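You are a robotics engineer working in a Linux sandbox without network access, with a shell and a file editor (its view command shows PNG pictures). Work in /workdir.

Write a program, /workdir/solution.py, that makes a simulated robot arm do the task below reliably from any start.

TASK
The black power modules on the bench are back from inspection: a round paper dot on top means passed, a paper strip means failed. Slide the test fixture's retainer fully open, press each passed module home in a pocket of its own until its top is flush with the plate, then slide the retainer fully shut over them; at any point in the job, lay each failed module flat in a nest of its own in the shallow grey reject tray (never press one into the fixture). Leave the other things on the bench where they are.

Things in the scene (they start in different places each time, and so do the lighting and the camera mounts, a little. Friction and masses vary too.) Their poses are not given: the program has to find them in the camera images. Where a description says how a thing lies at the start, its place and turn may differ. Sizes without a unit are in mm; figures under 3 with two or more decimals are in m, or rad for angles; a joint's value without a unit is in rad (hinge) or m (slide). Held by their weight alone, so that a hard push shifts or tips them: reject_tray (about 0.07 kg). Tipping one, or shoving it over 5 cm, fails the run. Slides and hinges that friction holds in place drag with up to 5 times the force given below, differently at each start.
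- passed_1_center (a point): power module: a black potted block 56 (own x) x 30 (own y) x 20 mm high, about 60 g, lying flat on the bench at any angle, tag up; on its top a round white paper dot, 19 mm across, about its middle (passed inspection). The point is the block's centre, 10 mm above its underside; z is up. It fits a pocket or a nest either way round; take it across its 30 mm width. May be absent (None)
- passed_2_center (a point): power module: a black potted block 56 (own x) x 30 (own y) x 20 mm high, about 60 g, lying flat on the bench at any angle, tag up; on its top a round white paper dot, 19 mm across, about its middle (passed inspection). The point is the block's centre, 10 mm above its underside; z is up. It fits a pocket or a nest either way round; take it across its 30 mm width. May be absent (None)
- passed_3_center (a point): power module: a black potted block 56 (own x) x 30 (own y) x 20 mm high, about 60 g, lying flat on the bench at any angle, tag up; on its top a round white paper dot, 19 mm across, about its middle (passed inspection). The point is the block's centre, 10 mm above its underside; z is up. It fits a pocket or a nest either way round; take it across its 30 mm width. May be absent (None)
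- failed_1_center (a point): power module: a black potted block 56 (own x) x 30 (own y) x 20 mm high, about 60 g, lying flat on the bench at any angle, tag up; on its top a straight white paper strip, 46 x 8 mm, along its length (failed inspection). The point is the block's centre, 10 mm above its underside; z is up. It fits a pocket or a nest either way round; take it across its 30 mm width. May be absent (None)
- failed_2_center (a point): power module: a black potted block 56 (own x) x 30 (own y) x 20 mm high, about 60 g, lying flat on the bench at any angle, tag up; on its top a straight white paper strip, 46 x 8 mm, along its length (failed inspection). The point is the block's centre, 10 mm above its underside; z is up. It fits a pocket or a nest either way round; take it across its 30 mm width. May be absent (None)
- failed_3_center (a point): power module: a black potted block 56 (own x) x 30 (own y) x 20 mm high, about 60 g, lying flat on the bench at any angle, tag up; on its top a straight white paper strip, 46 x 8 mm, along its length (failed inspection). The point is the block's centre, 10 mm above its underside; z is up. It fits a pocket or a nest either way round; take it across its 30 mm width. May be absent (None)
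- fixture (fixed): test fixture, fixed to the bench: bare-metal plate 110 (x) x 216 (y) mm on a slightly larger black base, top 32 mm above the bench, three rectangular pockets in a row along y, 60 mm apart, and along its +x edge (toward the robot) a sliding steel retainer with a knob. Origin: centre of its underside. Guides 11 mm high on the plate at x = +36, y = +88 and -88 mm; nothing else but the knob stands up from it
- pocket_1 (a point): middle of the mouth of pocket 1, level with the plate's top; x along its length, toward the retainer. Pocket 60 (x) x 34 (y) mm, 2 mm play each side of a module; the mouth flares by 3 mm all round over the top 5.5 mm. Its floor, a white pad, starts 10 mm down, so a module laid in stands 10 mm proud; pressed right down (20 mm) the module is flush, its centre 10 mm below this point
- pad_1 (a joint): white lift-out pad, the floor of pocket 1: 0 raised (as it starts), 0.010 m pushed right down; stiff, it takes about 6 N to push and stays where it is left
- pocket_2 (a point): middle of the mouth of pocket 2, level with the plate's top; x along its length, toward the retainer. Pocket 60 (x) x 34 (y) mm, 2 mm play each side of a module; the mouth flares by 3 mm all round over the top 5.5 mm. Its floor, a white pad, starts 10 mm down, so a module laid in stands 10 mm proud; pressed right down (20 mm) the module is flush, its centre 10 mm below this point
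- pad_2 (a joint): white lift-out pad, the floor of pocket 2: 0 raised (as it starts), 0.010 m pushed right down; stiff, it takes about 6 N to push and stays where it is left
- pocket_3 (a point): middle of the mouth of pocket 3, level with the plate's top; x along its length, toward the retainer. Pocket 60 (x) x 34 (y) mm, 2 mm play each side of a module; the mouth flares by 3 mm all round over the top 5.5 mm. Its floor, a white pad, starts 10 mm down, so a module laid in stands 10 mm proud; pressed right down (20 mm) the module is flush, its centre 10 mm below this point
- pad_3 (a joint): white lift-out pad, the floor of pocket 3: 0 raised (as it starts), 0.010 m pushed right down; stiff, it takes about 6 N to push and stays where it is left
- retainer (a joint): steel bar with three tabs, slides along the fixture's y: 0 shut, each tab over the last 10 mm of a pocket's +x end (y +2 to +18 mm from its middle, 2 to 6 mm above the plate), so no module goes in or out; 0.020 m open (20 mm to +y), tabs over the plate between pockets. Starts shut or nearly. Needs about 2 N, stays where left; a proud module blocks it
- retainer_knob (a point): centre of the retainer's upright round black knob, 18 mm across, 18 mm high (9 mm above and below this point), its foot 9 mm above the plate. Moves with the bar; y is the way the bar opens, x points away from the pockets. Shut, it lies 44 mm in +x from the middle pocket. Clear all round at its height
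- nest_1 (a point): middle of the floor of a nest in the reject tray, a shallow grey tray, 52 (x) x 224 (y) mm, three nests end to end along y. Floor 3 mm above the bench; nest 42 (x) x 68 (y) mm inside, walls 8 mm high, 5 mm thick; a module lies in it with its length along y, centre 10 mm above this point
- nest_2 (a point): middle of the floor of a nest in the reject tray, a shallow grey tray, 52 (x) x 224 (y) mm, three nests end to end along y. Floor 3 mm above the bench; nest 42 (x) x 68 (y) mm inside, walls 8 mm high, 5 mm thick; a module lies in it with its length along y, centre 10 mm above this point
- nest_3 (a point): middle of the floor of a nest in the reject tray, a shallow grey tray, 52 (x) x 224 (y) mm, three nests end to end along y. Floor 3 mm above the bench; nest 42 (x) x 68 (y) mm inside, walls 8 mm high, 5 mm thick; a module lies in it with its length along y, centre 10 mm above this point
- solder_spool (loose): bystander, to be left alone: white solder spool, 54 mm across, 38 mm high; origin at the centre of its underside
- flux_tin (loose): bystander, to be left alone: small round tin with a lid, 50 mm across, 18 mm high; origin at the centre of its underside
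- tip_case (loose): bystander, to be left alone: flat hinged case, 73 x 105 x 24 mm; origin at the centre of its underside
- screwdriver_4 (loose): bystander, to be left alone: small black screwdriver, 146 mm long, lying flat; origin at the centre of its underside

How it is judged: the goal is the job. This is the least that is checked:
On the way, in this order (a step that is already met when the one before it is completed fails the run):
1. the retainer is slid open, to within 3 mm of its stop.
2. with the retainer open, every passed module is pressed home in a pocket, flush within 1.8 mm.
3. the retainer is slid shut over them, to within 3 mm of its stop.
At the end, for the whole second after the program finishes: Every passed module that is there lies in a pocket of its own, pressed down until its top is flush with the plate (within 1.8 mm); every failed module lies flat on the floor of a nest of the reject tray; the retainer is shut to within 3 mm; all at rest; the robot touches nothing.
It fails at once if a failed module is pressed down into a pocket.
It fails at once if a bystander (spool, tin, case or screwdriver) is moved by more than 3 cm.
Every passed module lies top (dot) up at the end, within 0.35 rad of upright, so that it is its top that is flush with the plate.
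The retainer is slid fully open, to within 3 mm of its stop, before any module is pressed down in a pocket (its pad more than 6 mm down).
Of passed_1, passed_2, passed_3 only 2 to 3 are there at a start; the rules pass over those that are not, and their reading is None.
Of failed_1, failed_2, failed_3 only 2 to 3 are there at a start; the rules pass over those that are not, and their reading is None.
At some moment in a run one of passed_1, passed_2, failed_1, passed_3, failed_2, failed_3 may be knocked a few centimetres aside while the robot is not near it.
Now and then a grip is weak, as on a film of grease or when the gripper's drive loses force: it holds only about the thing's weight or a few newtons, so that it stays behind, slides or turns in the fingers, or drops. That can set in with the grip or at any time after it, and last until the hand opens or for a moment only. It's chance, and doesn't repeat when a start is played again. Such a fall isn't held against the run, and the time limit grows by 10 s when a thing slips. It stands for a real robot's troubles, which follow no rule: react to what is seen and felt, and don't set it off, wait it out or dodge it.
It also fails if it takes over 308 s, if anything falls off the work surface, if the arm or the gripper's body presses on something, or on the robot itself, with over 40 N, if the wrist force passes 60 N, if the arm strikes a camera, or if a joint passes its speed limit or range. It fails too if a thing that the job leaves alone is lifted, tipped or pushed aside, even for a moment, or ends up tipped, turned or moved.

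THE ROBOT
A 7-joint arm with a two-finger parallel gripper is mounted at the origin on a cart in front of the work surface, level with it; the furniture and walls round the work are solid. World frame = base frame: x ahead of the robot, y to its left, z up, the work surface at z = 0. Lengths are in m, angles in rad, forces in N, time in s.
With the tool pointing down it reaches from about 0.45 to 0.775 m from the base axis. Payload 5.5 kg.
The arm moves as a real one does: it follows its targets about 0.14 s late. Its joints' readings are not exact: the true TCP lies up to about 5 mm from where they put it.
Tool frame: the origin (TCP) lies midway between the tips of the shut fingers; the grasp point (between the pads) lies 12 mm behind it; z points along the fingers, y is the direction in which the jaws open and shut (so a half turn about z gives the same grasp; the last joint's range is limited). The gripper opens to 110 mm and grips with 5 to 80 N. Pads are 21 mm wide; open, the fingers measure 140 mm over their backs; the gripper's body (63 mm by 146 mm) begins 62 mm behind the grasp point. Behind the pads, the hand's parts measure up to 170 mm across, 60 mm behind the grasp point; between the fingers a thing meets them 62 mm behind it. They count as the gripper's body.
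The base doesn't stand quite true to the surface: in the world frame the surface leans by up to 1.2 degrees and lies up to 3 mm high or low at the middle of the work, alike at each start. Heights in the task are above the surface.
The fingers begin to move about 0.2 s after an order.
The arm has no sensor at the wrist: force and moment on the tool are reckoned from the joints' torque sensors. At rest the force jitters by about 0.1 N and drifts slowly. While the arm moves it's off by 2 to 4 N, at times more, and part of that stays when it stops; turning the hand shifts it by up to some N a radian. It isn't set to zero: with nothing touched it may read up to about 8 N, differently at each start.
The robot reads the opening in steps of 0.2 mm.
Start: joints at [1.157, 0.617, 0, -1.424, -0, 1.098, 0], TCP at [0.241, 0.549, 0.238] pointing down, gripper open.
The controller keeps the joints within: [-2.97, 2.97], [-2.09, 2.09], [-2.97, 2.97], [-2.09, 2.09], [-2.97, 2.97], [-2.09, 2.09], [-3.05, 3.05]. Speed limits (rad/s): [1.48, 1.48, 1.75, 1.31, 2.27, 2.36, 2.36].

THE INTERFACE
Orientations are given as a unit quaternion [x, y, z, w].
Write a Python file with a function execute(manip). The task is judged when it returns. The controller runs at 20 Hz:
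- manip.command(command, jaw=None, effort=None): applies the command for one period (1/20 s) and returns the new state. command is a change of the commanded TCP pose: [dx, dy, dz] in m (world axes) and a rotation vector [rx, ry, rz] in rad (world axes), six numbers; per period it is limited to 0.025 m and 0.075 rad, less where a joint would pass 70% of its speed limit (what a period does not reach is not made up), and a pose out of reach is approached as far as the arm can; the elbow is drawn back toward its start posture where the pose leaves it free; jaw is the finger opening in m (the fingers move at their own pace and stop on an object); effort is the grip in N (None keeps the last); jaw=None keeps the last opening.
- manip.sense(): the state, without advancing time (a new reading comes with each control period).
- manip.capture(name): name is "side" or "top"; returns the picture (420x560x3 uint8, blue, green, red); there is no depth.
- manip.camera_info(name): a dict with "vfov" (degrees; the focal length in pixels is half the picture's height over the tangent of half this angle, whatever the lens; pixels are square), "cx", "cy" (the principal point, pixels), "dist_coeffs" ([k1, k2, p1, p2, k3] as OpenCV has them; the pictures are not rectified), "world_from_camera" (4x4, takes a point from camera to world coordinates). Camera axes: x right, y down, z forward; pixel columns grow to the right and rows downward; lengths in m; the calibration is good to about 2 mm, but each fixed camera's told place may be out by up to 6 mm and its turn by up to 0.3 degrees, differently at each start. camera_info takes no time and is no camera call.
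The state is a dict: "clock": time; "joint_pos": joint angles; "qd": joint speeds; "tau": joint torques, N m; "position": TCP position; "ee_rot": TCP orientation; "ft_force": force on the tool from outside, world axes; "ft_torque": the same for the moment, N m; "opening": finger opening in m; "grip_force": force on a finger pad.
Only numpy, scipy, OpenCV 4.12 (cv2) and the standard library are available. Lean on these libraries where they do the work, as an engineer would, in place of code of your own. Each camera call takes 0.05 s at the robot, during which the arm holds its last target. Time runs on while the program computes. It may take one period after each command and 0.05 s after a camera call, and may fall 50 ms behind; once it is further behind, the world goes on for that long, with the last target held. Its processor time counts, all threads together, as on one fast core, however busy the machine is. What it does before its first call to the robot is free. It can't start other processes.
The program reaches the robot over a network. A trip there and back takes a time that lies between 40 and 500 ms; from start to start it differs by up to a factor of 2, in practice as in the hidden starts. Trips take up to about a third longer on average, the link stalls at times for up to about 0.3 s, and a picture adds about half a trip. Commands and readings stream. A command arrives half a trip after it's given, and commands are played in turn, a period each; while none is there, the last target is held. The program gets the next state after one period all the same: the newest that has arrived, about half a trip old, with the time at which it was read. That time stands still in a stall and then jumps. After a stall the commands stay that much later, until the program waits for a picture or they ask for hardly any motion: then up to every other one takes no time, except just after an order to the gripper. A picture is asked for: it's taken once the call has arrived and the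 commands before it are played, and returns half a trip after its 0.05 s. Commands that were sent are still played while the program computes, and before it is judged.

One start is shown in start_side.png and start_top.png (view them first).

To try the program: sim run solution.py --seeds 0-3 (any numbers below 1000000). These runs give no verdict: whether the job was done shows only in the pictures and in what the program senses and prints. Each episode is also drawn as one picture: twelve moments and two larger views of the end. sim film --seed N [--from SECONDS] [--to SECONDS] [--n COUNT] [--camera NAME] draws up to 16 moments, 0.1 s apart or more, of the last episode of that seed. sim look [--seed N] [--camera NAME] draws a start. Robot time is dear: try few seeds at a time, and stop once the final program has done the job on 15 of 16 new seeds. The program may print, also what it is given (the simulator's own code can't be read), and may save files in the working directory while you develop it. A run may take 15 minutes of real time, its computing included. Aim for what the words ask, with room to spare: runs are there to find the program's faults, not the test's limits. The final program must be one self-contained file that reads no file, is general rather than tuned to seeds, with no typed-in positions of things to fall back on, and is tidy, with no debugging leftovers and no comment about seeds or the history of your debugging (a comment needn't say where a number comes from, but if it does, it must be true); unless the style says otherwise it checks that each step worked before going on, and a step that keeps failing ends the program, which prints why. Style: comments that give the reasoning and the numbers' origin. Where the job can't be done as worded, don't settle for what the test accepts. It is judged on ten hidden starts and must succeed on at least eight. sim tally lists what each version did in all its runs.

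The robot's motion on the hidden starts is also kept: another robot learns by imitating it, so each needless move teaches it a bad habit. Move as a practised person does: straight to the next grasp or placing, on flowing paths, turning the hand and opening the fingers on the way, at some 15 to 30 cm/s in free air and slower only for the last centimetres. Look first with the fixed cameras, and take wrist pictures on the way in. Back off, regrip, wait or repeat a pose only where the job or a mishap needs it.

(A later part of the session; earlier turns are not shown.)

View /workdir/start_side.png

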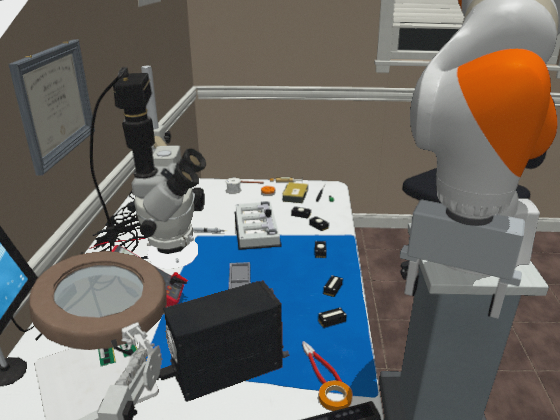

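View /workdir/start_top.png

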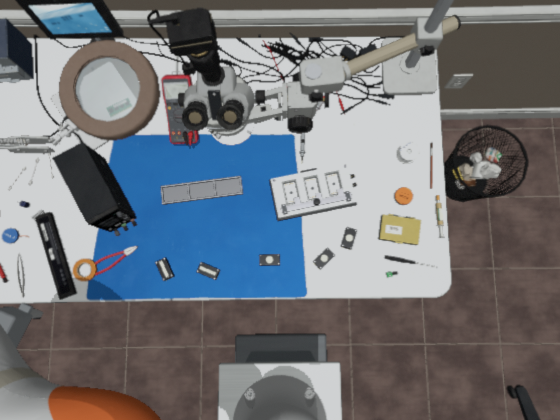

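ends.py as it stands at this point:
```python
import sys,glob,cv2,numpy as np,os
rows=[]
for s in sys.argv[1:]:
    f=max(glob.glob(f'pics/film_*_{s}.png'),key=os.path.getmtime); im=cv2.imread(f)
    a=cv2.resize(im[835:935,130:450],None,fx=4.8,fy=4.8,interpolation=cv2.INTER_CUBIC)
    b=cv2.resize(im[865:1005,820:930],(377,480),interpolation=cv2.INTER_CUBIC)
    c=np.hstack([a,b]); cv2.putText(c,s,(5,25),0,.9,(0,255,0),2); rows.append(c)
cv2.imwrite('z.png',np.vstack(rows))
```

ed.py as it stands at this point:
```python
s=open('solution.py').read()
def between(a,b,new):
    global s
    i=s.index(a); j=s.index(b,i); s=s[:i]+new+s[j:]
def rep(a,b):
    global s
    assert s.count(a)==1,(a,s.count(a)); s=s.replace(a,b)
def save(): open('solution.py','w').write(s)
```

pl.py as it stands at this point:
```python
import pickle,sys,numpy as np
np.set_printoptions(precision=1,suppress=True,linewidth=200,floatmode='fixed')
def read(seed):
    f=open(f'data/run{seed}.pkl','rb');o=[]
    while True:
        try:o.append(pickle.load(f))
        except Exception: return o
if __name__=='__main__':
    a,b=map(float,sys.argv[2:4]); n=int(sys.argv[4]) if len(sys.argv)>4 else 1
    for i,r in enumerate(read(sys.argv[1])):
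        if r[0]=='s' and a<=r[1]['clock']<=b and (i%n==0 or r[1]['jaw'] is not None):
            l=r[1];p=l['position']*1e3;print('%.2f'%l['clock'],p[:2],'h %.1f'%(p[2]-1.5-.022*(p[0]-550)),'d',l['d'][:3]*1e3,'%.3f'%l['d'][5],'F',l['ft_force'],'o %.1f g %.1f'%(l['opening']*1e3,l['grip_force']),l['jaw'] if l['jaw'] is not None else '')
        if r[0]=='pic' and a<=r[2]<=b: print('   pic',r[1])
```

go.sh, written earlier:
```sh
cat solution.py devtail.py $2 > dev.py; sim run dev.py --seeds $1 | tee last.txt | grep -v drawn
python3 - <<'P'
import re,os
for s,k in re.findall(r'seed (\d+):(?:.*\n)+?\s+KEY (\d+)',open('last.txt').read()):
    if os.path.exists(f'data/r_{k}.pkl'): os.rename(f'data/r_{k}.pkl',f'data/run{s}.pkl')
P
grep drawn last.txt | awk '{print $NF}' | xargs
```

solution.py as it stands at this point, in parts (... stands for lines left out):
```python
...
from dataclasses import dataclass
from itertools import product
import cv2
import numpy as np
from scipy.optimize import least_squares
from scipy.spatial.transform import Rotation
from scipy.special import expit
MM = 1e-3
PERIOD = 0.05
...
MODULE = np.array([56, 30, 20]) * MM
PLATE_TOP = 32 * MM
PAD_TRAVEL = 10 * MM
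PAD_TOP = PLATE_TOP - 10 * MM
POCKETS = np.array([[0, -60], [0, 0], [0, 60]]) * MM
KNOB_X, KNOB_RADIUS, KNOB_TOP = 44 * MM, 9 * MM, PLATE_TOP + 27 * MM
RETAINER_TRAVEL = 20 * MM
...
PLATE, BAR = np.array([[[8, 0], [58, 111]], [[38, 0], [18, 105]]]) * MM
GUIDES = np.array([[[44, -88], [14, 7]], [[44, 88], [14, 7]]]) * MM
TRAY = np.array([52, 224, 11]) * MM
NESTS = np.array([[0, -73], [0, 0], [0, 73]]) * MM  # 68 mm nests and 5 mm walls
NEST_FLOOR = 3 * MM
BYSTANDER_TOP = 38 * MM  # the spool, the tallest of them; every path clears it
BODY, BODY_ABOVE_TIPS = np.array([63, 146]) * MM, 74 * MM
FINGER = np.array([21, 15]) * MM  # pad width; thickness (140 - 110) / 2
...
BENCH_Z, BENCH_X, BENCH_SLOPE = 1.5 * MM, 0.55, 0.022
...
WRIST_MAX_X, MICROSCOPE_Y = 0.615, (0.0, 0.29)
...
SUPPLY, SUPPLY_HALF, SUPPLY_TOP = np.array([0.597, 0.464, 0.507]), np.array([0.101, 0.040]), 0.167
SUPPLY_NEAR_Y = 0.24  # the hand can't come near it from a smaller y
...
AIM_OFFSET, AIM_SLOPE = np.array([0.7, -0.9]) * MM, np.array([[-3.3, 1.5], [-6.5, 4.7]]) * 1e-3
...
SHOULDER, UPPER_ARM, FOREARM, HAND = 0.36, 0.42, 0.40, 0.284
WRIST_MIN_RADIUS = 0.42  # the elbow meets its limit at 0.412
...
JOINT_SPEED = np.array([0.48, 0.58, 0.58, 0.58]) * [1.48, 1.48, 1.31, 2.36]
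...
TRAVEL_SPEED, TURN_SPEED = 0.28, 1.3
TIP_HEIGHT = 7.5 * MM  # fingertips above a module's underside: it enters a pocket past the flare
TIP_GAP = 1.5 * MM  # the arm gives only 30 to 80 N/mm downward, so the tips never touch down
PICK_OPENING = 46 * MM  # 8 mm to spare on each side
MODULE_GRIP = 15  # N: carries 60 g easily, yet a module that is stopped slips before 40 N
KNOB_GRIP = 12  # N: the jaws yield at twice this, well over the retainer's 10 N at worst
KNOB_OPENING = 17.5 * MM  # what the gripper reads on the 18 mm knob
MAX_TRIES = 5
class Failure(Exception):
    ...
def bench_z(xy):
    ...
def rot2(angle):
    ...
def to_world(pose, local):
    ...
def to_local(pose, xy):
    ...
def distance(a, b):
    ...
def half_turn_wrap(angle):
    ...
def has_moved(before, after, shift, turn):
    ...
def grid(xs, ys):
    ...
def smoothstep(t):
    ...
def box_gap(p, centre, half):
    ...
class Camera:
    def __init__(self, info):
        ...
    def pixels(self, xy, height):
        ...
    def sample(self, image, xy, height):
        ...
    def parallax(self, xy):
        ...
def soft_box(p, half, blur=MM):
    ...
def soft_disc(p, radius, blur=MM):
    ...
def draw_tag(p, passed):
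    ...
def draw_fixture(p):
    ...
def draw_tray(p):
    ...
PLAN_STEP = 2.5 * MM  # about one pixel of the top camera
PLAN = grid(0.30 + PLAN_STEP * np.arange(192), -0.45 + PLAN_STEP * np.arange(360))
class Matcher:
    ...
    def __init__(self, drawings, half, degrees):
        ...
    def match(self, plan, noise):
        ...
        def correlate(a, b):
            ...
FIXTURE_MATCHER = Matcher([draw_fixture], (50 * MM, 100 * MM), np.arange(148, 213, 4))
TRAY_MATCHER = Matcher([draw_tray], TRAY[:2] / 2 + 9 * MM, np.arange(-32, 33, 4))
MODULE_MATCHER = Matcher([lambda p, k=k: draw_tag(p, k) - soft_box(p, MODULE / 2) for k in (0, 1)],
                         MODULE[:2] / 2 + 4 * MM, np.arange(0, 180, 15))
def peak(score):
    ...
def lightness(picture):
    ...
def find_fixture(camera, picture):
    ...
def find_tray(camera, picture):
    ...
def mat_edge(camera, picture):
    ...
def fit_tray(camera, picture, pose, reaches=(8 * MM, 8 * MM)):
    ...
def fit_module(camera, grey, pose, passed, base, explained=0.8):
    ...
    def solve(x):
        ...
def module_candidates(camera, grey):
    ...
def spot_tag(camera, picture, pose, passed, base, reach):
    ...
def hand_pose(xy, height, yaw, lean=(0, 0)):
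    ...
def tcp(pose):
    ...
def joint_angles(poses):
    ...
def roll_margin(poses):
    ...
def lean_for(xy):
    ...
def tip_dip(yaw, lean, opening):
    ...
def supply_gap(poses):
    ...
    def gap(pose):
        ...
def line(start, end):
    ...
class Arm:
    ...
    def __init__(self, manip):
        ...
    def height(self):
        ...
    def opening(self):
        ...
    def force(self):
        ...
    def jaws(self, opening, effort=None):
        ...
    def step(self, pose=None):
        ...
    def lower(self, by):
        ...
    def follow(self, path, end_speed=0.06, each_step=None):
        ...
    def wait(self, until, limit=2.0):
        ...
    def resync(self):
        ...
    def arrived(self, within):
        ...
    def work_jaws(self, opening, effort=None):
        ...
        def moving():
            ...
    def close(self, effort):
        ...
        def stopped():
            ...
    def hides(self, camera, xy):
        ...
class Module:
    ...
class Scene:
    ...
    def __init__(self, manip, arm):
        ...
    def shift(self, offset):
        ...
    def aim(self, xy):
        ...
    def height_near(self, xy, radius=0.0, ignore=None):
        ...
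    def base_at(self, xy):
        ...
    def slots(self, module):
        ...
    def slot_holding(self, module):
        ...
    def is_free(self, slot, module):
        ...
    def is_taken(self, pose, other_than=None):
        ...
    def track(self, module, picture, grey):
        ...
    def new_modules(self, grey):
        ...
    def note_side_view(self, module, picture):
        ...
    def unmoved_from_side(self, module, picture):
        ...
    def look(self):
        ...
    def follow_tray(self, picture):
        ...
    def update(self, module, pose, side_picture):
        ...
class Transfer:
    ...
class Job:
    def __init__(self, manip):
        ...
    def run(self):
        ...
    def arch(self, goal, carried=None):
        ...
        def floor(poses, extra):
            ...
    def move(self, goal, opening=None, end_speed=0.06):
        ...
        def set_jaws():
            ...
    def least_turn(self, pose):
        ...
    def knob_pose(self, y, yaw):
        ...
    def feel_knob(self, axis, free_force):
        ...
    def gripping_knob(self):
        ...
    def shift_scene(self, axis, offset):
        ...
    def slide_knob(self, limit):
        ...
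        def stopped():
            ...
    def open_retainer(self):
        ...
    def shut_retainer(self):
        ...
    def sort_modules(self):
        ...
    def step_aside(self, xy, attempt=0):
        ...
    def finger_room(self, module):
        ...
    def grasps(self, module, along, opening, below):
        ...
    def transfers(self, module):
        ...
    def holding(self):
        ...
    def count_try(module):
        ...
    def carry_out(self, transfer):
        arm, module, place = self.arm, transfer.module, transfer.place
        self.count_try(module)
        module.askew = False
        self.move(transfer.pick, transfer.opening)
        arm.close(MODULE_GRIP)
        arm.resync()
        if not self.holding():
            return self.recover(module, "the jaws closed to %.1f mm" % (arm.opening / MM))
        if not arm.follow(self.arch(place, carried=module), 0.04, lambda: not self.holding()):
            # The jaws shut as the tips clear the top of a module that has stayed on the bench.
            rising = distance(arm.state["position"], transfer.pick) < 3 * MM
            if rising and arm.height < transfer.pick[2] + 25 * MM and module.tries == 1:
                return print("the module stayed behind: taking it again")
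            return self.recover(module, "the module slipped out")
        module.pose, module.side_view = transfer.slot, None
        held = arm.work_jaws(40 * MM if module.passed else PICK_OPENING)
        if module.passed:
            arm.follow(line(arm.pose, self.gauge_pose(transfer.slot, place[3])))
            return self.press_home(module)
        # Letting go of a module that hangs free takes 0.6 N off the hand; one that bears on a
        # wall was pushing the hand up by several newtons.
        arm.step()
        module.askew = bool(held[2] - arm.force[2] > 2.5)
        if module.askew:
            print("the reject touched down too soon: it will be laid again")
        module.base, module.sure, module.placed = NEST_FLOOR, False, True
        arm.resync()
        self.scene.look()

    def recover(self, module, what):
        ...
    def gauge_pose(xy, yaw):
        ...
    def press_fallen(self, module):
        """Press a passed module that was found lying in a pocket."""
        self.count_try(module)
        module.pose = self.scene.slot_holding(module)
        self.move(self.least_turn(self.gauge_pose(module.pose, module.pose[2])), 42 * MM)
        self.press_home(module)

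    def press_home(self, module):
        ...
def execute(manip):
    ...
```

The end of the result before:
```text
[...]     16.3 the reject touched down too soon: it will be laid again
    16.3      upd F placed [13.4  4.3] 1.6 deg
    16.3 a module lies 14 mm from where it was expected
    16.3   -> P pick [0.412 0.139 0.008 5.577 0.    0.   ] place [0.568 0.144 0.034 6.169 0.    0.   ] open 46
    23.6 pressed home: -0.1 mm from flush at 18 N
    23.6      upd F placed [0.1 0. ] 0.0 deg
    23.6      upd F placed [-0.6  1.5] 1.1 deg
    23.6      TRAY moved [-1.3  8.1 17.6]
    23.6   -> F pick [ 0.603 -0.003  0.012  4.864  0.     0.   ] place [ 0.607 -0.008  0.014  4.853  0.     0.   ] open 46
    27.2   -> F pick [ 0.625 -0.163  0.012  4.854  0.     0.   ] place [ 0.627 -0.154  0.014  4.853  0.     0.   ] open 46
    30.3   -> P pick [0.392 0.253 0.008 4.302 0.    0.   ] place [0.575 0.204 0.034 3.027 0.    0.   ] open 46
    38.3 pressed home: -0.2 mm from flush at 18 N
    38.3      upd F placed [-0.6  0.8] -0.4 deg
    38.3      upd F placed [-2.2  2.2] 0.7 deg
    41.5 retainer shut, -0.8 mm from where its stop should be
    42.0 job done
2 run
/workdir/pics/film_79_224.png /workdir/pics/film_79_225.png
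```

```bash
cd /workdir && cp solution.py v_e.py; sim run solution.py --seeds 230-233 | tee val1.txt | grep -v drawn; python3 ends.py 230 231 232 233
```

View /workdir/z.png

```text
seed 230: ran (37.37 s, 0.14 s of it while the program computed)
  peaks (forces smoothed over 0.04 s; joint_speed as a share of its limit): {'wrist_N': 29.21, 'joint_speed': 0.56}
  printed:
    found 2 passed and 2 failed modules
    retainer open; the camera was off by 1.3, 4.9 mm
    pressed home: -0.2 mm from flush at 18 N
    pressed home: -0.2 mm from flush at 18 N
    retainer shut, -0.4 mm from where its stop should be
    job done
seed 231: ran (49.14 s, 0.21 s of it while the program computed)
  peaks (forces smoothed over 0.04 s; joint_speed as a share of its limit): {'wrist_N': 29.11, 'joint_speed': 0.57}
  printed:
    found 3 passed and 3 failed modules
    retainer open; the camera was off by 6.7, -2.5 mm
    pressed home: -0.2 mm from flush at 20 N
    pressed home: -0.1 mm from flush at 18 N
    a module lies 65 mm from where it was expected
    pressed home: 0.1 mm from flush at 14 N
    retainer shut, -0.5 mm from where its stop should be
    job done
seed 232: ran (42.23 s, 0.13 s of it while the program computed)
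  peaks (forces smoothed over 0.04 s; joint_speed as a share of its limit): {'wrist_N': 32.93, 'joint_speed': 0.53}
  printed:
    found 2 passed and 2 failed modules
    retainer open; the camera was off by -6.7, 2.1 mm
    the reject touched down too soon: it will be laid again
    pressed home: -0.1 mm from flush at 21 N
    the module slipped out: looking for it
    pressed home: -0.2 mm from flush at 18 N
    retainer shut, -0.7 mm from where its stop should be
    job done
seed 233: ran (43.52 s, 0.15 s of it while the program computed)
  peaks (forces smoothed over 0.04 s; joint_speed as a share of its limit): {'wrist_N': 28.51, 'joint_speed': 0.55}
  printed:
    found 2 passed and 3 failed modules
    retainer open; the camera was off by -2.0, 10.0 mm
    pressed home: -0.3 mm from flush at 20 N
    pressed home: -0.2 mm from flush at 16 N
    retainer shut, -0.5 mm from where its stop should be
    job done
4 run
```

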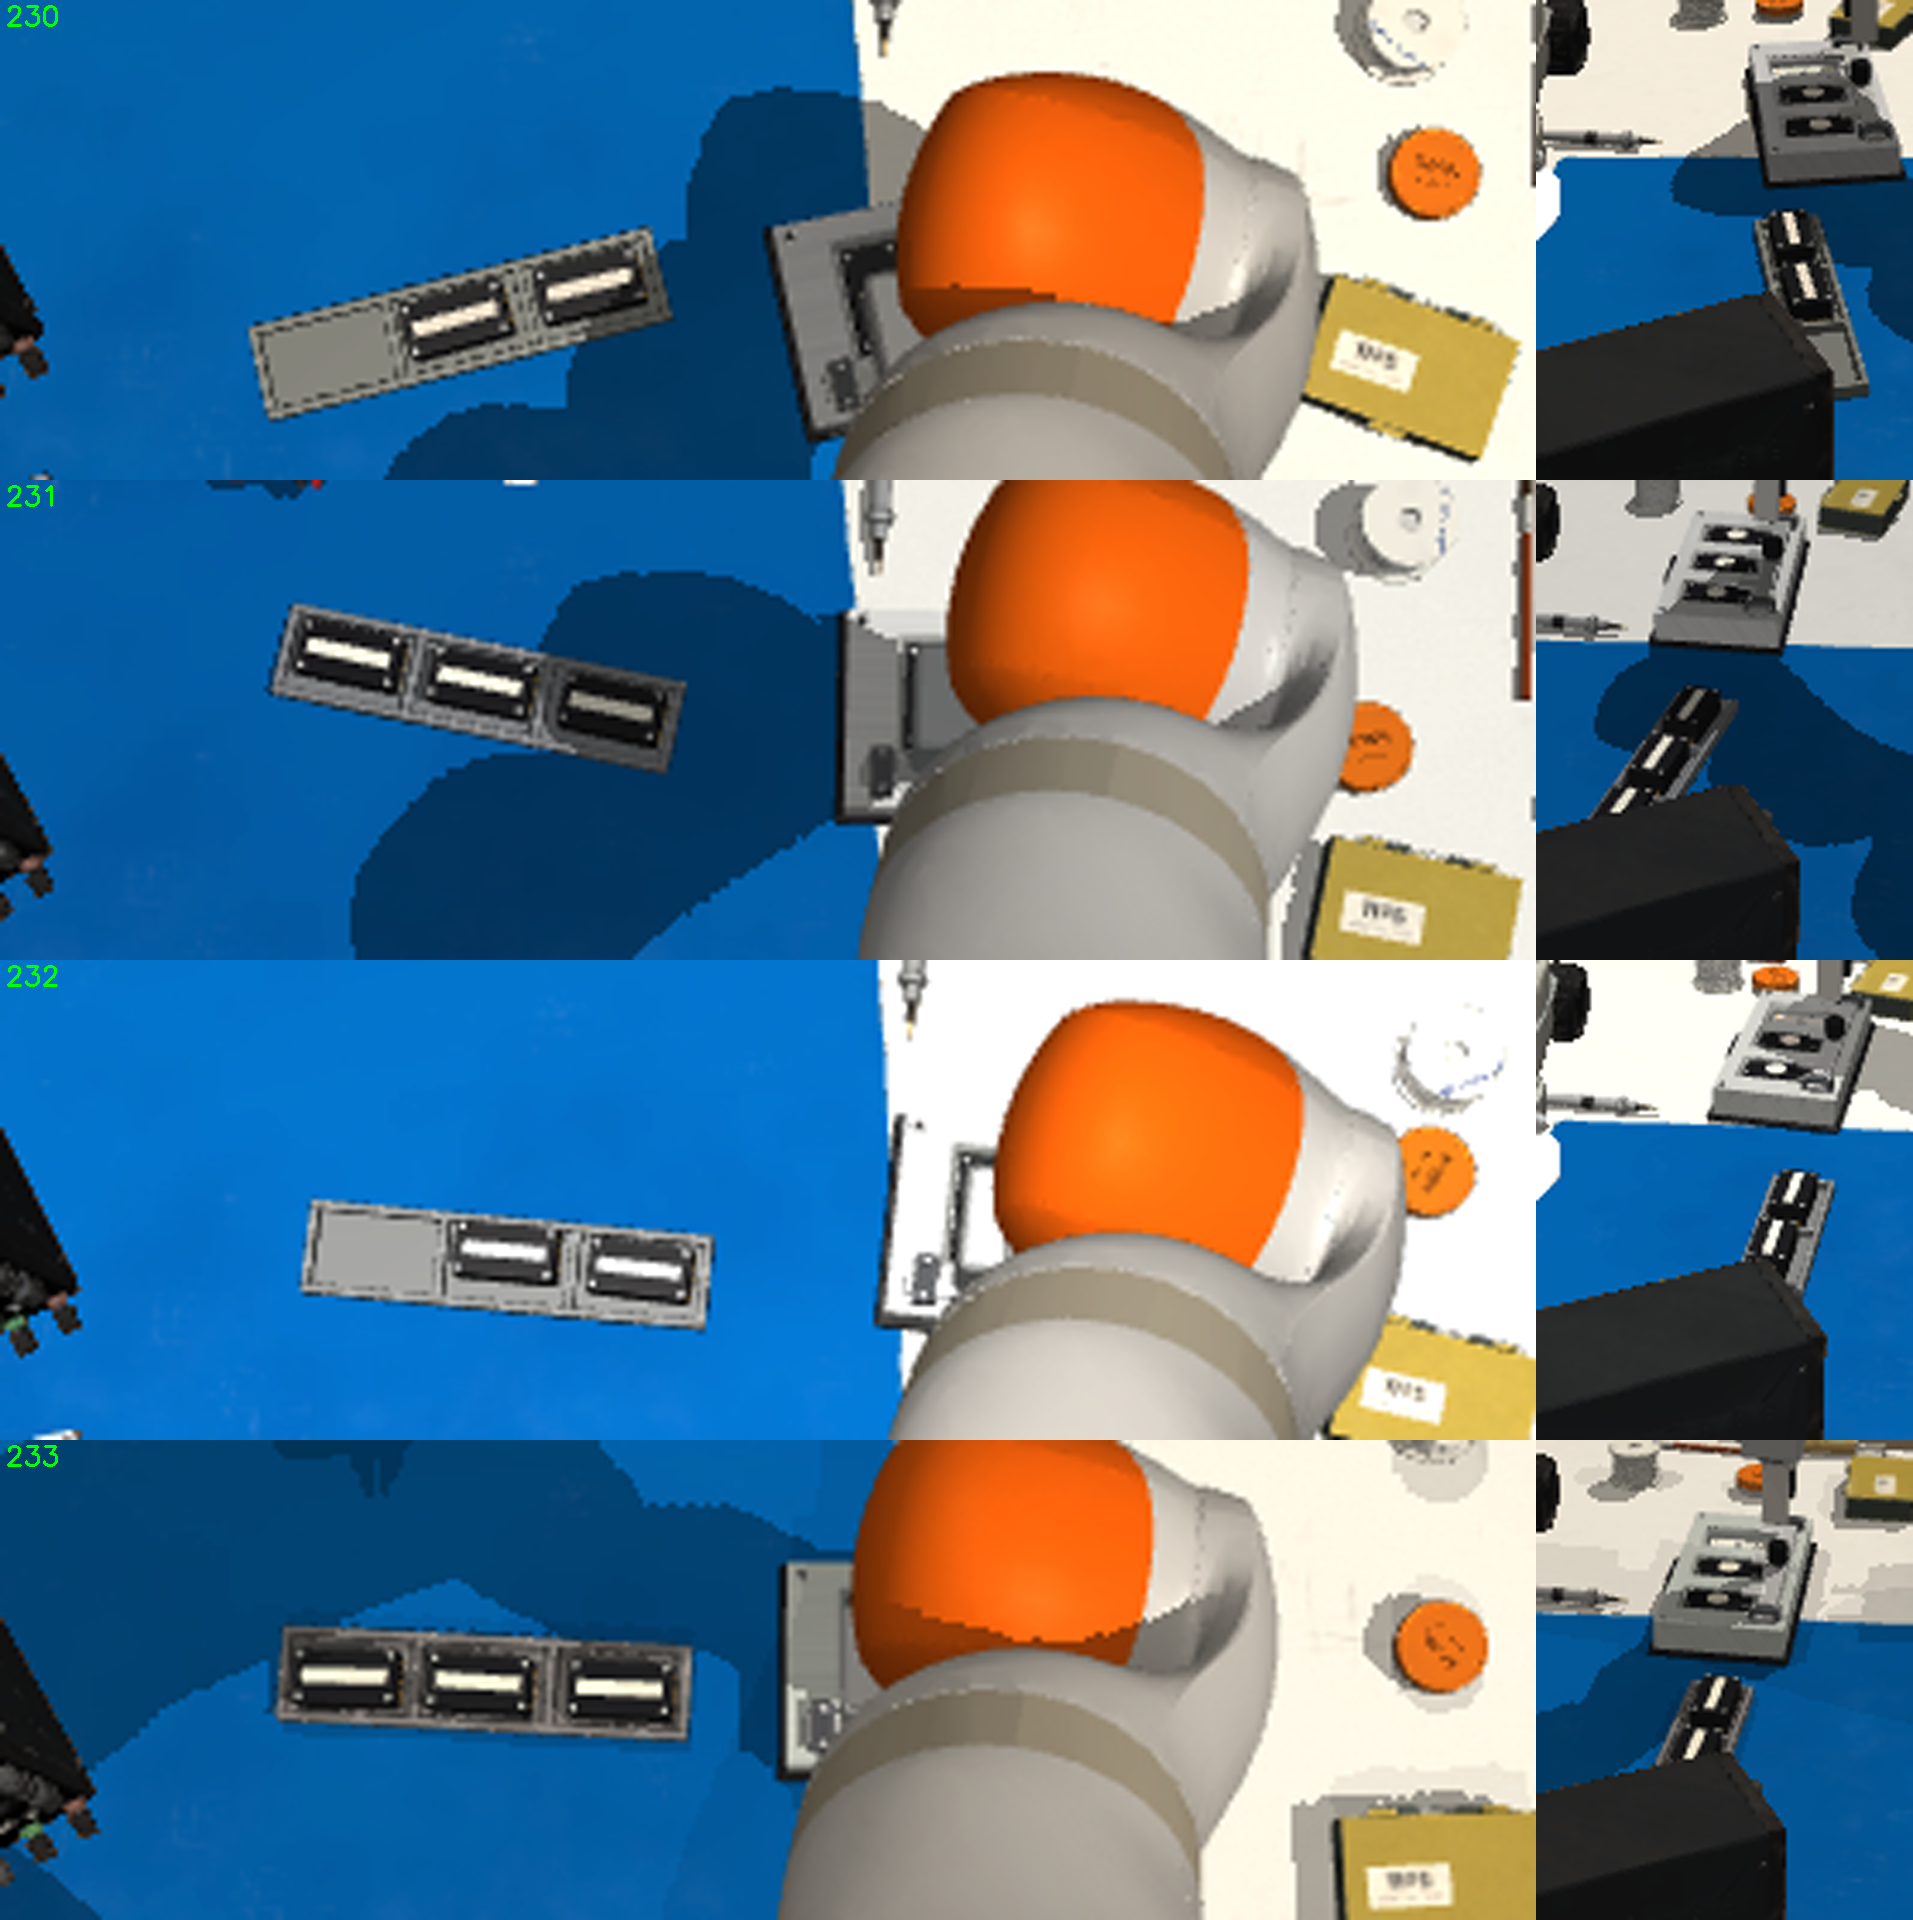

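```bash
cd /workdir && cp $(sim film --seed 232 --from 8 --to 32 --n 16 --camera side | awk '{print $NF}') a.png; python3 - <<'P'
import cv2,glob,os,numpy as np
im=cv2.imread(max(glob.glob('pics/film_*_232.png'),key=os.path.getmtime))
a=cv2.resize(im[875:920,185:290],None,fx=11,fy=11,interpolation=cv2.INTER_CUBIC)
b=cv2.resize(im[920:965,875:920],None,fx=11,fy=11,interpolation=cv2.INTER_CUBIC)
cv2.imwrite('z.png',np.hstack([a,b]))
P
```

View /workdir/z.png

View /workdir/a.png

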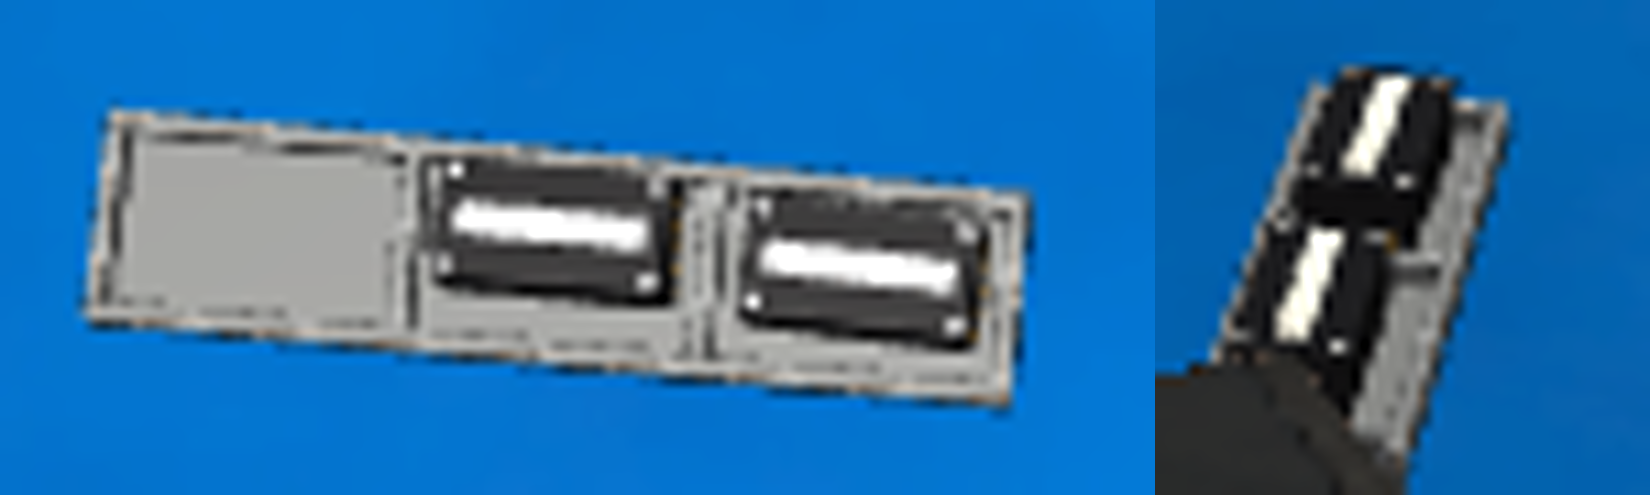

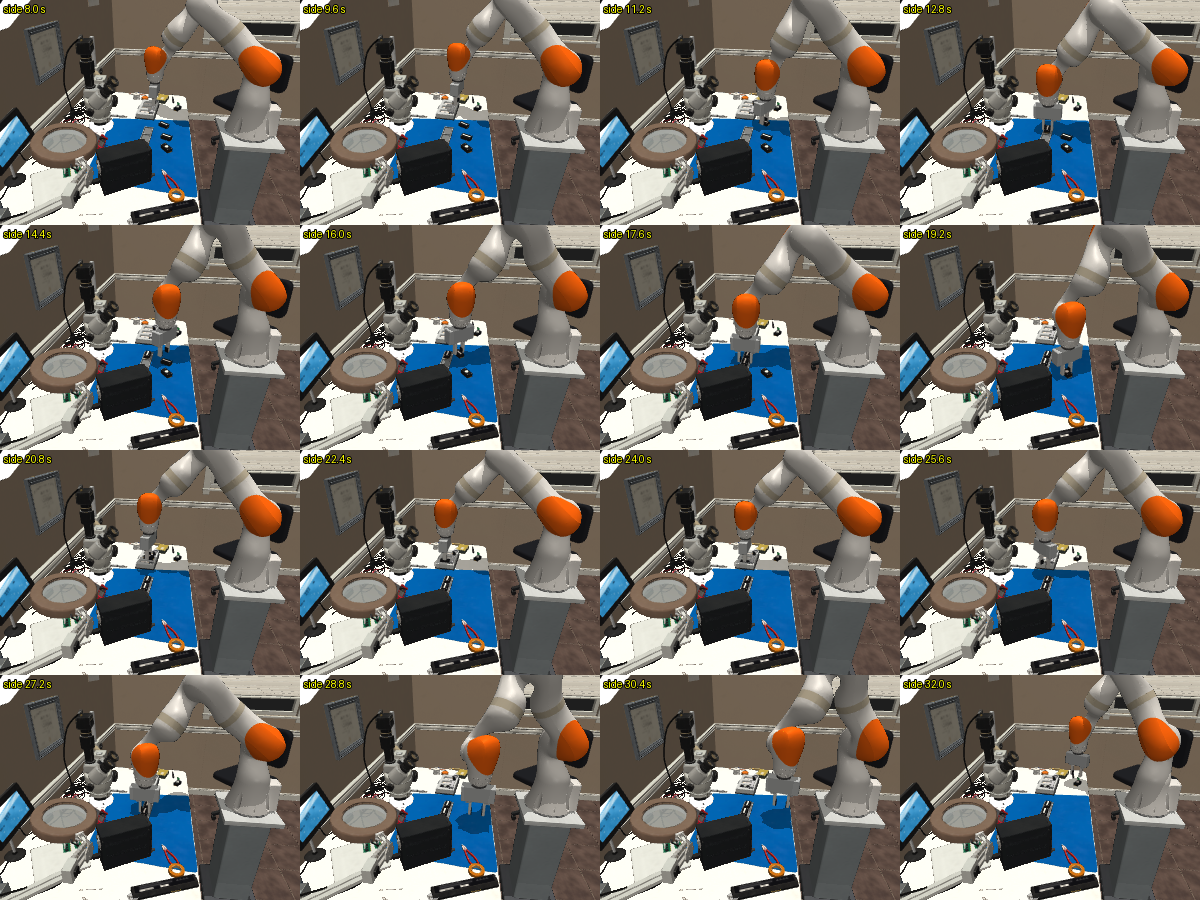

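```bash
cd /workdir && python3 - <<'P'
from ed import *
rep("        self.count_try(module)\n        module.askew = False\n","        self.count_try(module)\n")
rep("module.pose, module.side_view = transfer.slot, None","module.pose, module.side_view, module.askew = transfer.slot, None, False")
save()
P
cp solution.py v_f.py; sim run solution.py --seeds 240-243 | tee val1.txt | grep -v drawn; python3 ends.py 240 241 242 243
```

View /workdir/z.png

```text
seed 240: ran (47.08 s, 0.42 s of it while the program computed)
  peaks (forces smoothed over 0.04 s; joint_speed as a share of its limit): {'wrist_N': 29.1, 'joint_speed': 0.56}
  printed:
    found 3 passed and 2 failed modules
    retainer open; the camera was off by -6.4, -1.1 mm
    pressed home: -0.0 mm from flush at 13 N
    pressed home: -0.1 mm from flush at 19 N
    pressed home: -0.0 mm from flush at 19 N
    retainer shut, -0.6 mm from where its stop should be
    job done
seed 241: ran (56.69 s, 0.57 s of it while the program computed)
  peaks (forces smoothed over 0.04 s; joint_speed as a share of its limit): {'wrist_N': 29.25, 'joint_speed': 0.57}
  printed:
    found 3 passed and 2 failed modules
    retainer open; the camera was off by -2.9, 4.5 mm
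    pressed home: -0.1 mm from flush at 20 N
    a module lies 18 mm from where it was expected
    the reject touched down too soon: it will be laid again
    the jaws closed to 15.2 mm: looking for it
    the reject touched down too soon: it will be laid again
    the jaws closed to 1.5 mm: looking for it
    a module lies 12 mm from where it was expected
    the jaws closed to 3.0 mm: looking for it
    a module lies 14 mm from where it was expected
    the jaws closed to 1.3 mm: looking for it
    a module lies 12 mm from where it was expected
    stopped: the same module has gone wrong 5 times
seed 242: ran (47.37 s, 0.58 s of it while the program computed)
  peaks (forces smoothed over 0.04 s; joint_speed as a share of its limit): {'wrist_N': 26.6, 'joint_speed': 0.56}
  printed:
    found 3 passed and 2 failed modules
    retainer open; the camera was off by -0.7, 4.6 mm
    pressed home: -0.3 mm from flush at 20 N
    a module lies 69 mm from where it was expected
    pressed home: -0.1 mm from flush at 13 N
    pressed home: -0.1 mm from flush at 20 N
    retainer shut, -0.8 mm from where its stop should be
    job done
seed 243: ran (45.56 s, 0.49 s of it while the program computed)
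  peaks (forces smoothed over 0.04 s; joint_speed as a share of its limit): {'wrist_N': 29.31, 'joint_speed': 0.57}
  printed:
    found 3 passed and 2 failed modules
    retainer open; the camera was off by -1.8, 6.4 mm
    pressed home: -0.0 mm from flush at 19 N
    pressed home: -0.0 mm from flush at 18 N
    pressed home: 0.1 mm from flush at 19 N
    retainer shut, -0.6 mm from where its stop should be
    job done
4 run
```

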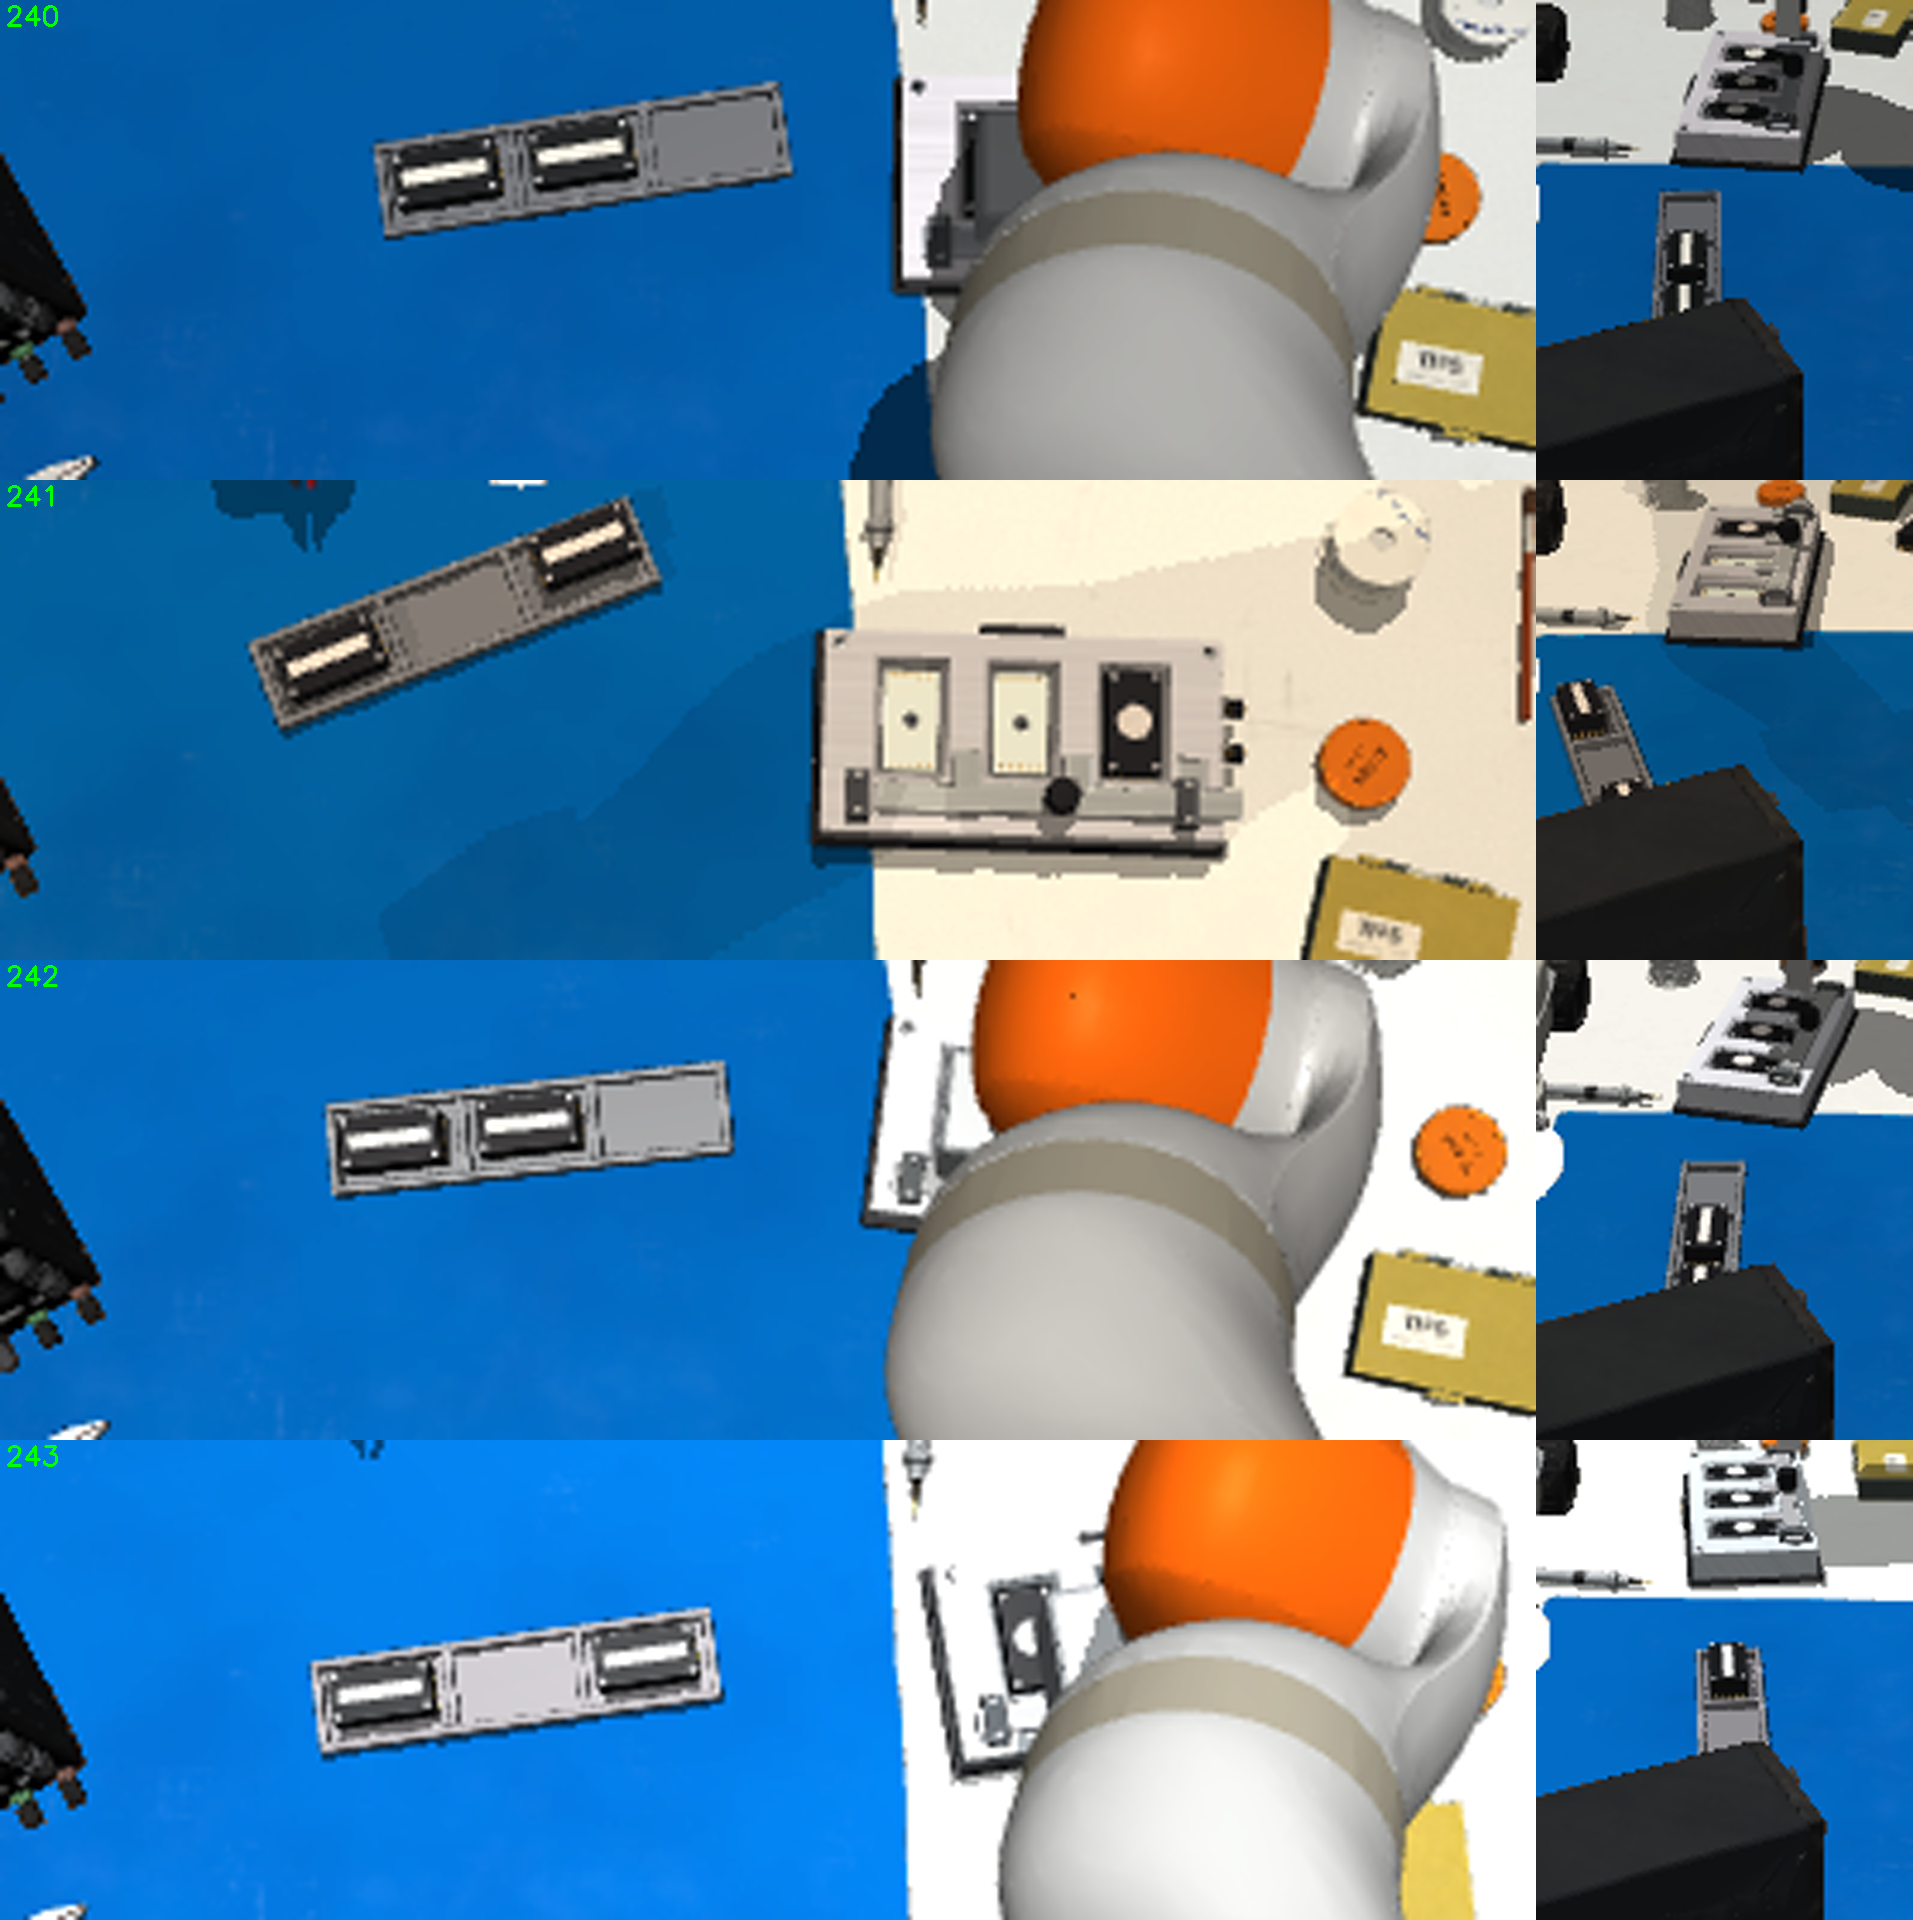

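```bash
cd /workdir && bash go.sh 241
```

```text
seed 241: ran (68.01 s, 0.28 s of it while the program computed)
  peaks (forces smoothed over 0.04 s; joint_speed as a share of its limit): {'wrist_N': 29.25, 'joint_speed': 0.57}
  printed:
    KEY 325547
    0.0 found 3 passed and 2 failed modules
    8.1 retainer open; the camera was off by -2.9, 4.5 mm
    8.7   -> F pick [0.45  0.015 0.009 2.55  0.    0.   ] place [ 0.648  0.087  0.017  1.558 -0.117  0.   ] open 46
    12.5   -> F pick [0.428 0.193 0.009 1.001 0.    0.   ] place [ 0.649  0.16   0.017  1.558 -0.12   0.   ] open 46
    16.8   -> P pick [ 0.482 -0.159  0.008  1.036  0.     0.   ] place [ 0.605 -0.208  0.034 -0.031  0.     0.   ] open 46
    24.7 pressed home: -0.1 mm from flush at 18 N
    24.7      upd F placed [0.6 1.4] 1.1 deg
    24.7      upd F placed [ -9.5 -15.7] 4.3 deg
    24.7 a module lies 18 mm from where it was expected
    24.7      TRAY moved [ 4.5 -4.8 74.2]
    24.7   -> F pick [ 0.648  0.161  0.019  1.578 -0.115  0.   ] place [ 0.654  0.155  0.018  1.632 -0.136  0.   ] open 46
    28.8 the reject touched down too soon: it will be laid again
    28.8      unsure [array([0.663, 0.077])]
    28.8   -> P pick [ 0.441 -0.254  0.008  4.257  0.     0.   ] place [ 0.609 -0.088  0.034  3.11   0.     0.   ] open 46
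    37.6 pressed home: -0.2 mm from flush at 18 N
    37.6      upd F placed [-0.7  1.2] 2.0 deg
    37.6      upd F loose [-0.5  2.7] 0.2 deg
    37.6   -> F pick [ 0.653  0.154  0.019  1.668 -0.132  0.239] place [ 0.649  0.228  0.016  1.632 -0.015  0.24 ] open 46
    41.8 the reject touched down too soon: it will be laid again
    41.8   -> F pick [ 0.661  0.076  0.021  1.635 -0.162  0.   ] place [ 0.658  0.082  0.018  1.632 -0.152  0.   ] open 46
    43.9 the jaws closed to 15.4 mm: looking for it
    44.2      ASIDE (array([0.66110498, 0.0760851 ]),)
    46.1      upd F placed [1.  0.6] 1.6 deg
    46.1      upd F loose [ 0.9 -4.7] 1.8 deg
    46.1      TRAY moved [ 0.5 -0.2 32.9]
    46.1   -> F pick [ 0.649  0.229  0.015  1.661 -0.022  0.239] place [ 0.647  0.228  0.016  1.665 -0.023  0.239] open 46
    49.8   -> F pick [ 0.667  0.077  0.022  1.666 -0.181  0.   ] place [ 0.661  0.082  0.018  1.665 -0.162  0.   ] open 46
    51.8 the jaws closed to 2.7 mm: looking for it
    52.3      ASIDE (array([0.6665142, 0.0768688]),)
    54.1      upd F placed [-0.4  1.4] 6.2 deg
    54.1      upd F loose [  2.  -12.6] 5.0 deg
    54.1 a module lies 13 mm from where it was expected
    54.1      TRAY moved [ 6.4  0.9 89.8]
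    54.1   -> P pick [0.372 0.285 0.008 3.47  0.    0.   ] place [ 0.607 -0.148  0.034  3.11   0.     0.   ] open 46
    63.0 pressed home: -0.1 mm from flush at 17 N
    66.1 retainer shut, -0.5 mm from where its stop should be
    66.5 job done
1 run
/workdir/pics/film_88_241.png
```

```bash
cd /workdir && python3 - <<'P'
from pl import *; import cv2
R=read(241); t=next(r[3] for r in R if r[0]=='pic' and r[1]=='top'); s=next(r[3] for r in R if r[0]=='pic' and r[1]=='side')
a=cv2.resize(t[40:190,150:350],None,fx=5,fy=5,interpolation=cv2.INTER_CUBIC); b=cv2.resize(s[100:250,120:280],None,fx=5,fy=5,interpolation=cv2.INTER_CUBIC)
cv2.imwrite('z.png',np.hstack([a,b]))
P
```

View /workdir/z.png

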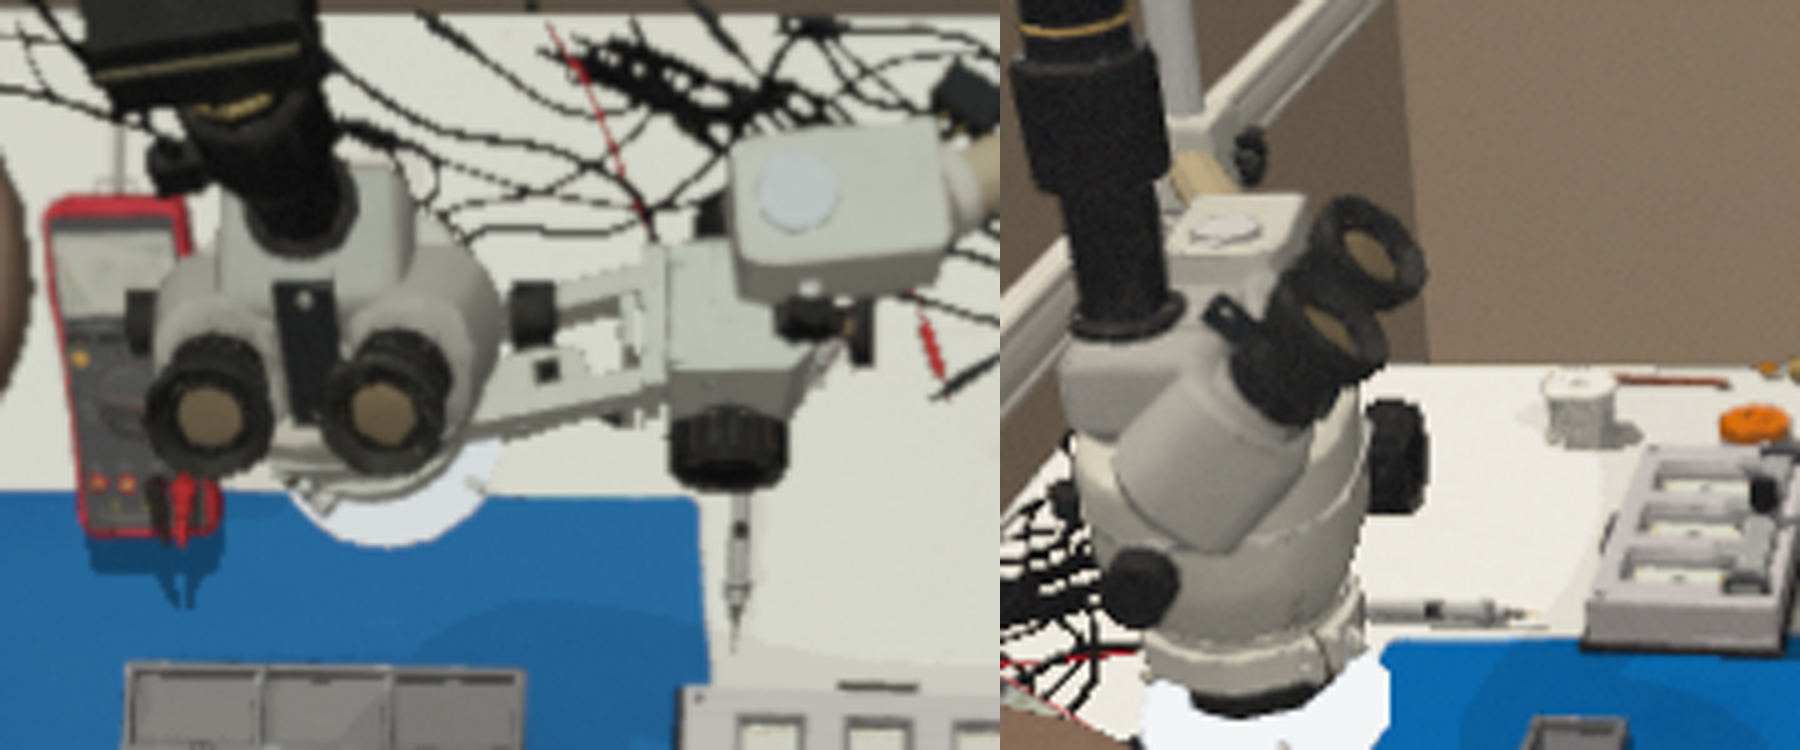

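```bash
cd /workdir && python3 - <<'P'
from pl import *; import cv2
np.set_printoptions(precision=3)
I=read(241)[0][1]
def ray(n,uv):
    i=I[n]; f=210/np.tan(np.radians(i['vfov'])/2); K=np.array([[f,0,i['cx']],[0,f,i['cy']],[0,0,1]]); u=cv2.undistortPoints(np.array([[uv]],float),K,np.array(i['dist_coeffs']))[0,0]
    T=np.array(i['world_from_camera']); d=T[:3,:3]@np.r_[u,1]; return T[:3,3],d/np.linalg.norm(d)
for n,a,b in(('eye L',(212,415),(1330,338)),('eye R',(385,413),(1372,256)),('knob front top',(728,455),(1412,405)),('knob front centre',(728,478),(1424,458)),('ring front',(385,545),(1388,700))):
    (o1,d1),(o2,d2)=ray('top',(a[0]/5+149.6,a[1]/5+39.6)),ray('side',((b[0]-1000)/5+119.6,b[1]/5+99.6))
    t=np.linalg.lstsq(np.c_[d1,-d2],o2-o1,rcond=None)[0]; print(n,o1+t[0]*d1,np.linalg.norm(o1+t[0]*d1-o2-t[1]*d2).round(3))
P
```

```text
eye L [0.718 0.184 0.283] 0.001
eye R [0.716 0.104 0.292] 0.001
knob front top [ 0.749 -0.057  0.145] 0.0
knob front centre [ 0.747 -0.058  0.112] 0.002
ring front [0.725 0.127 0.063] 0.004
```

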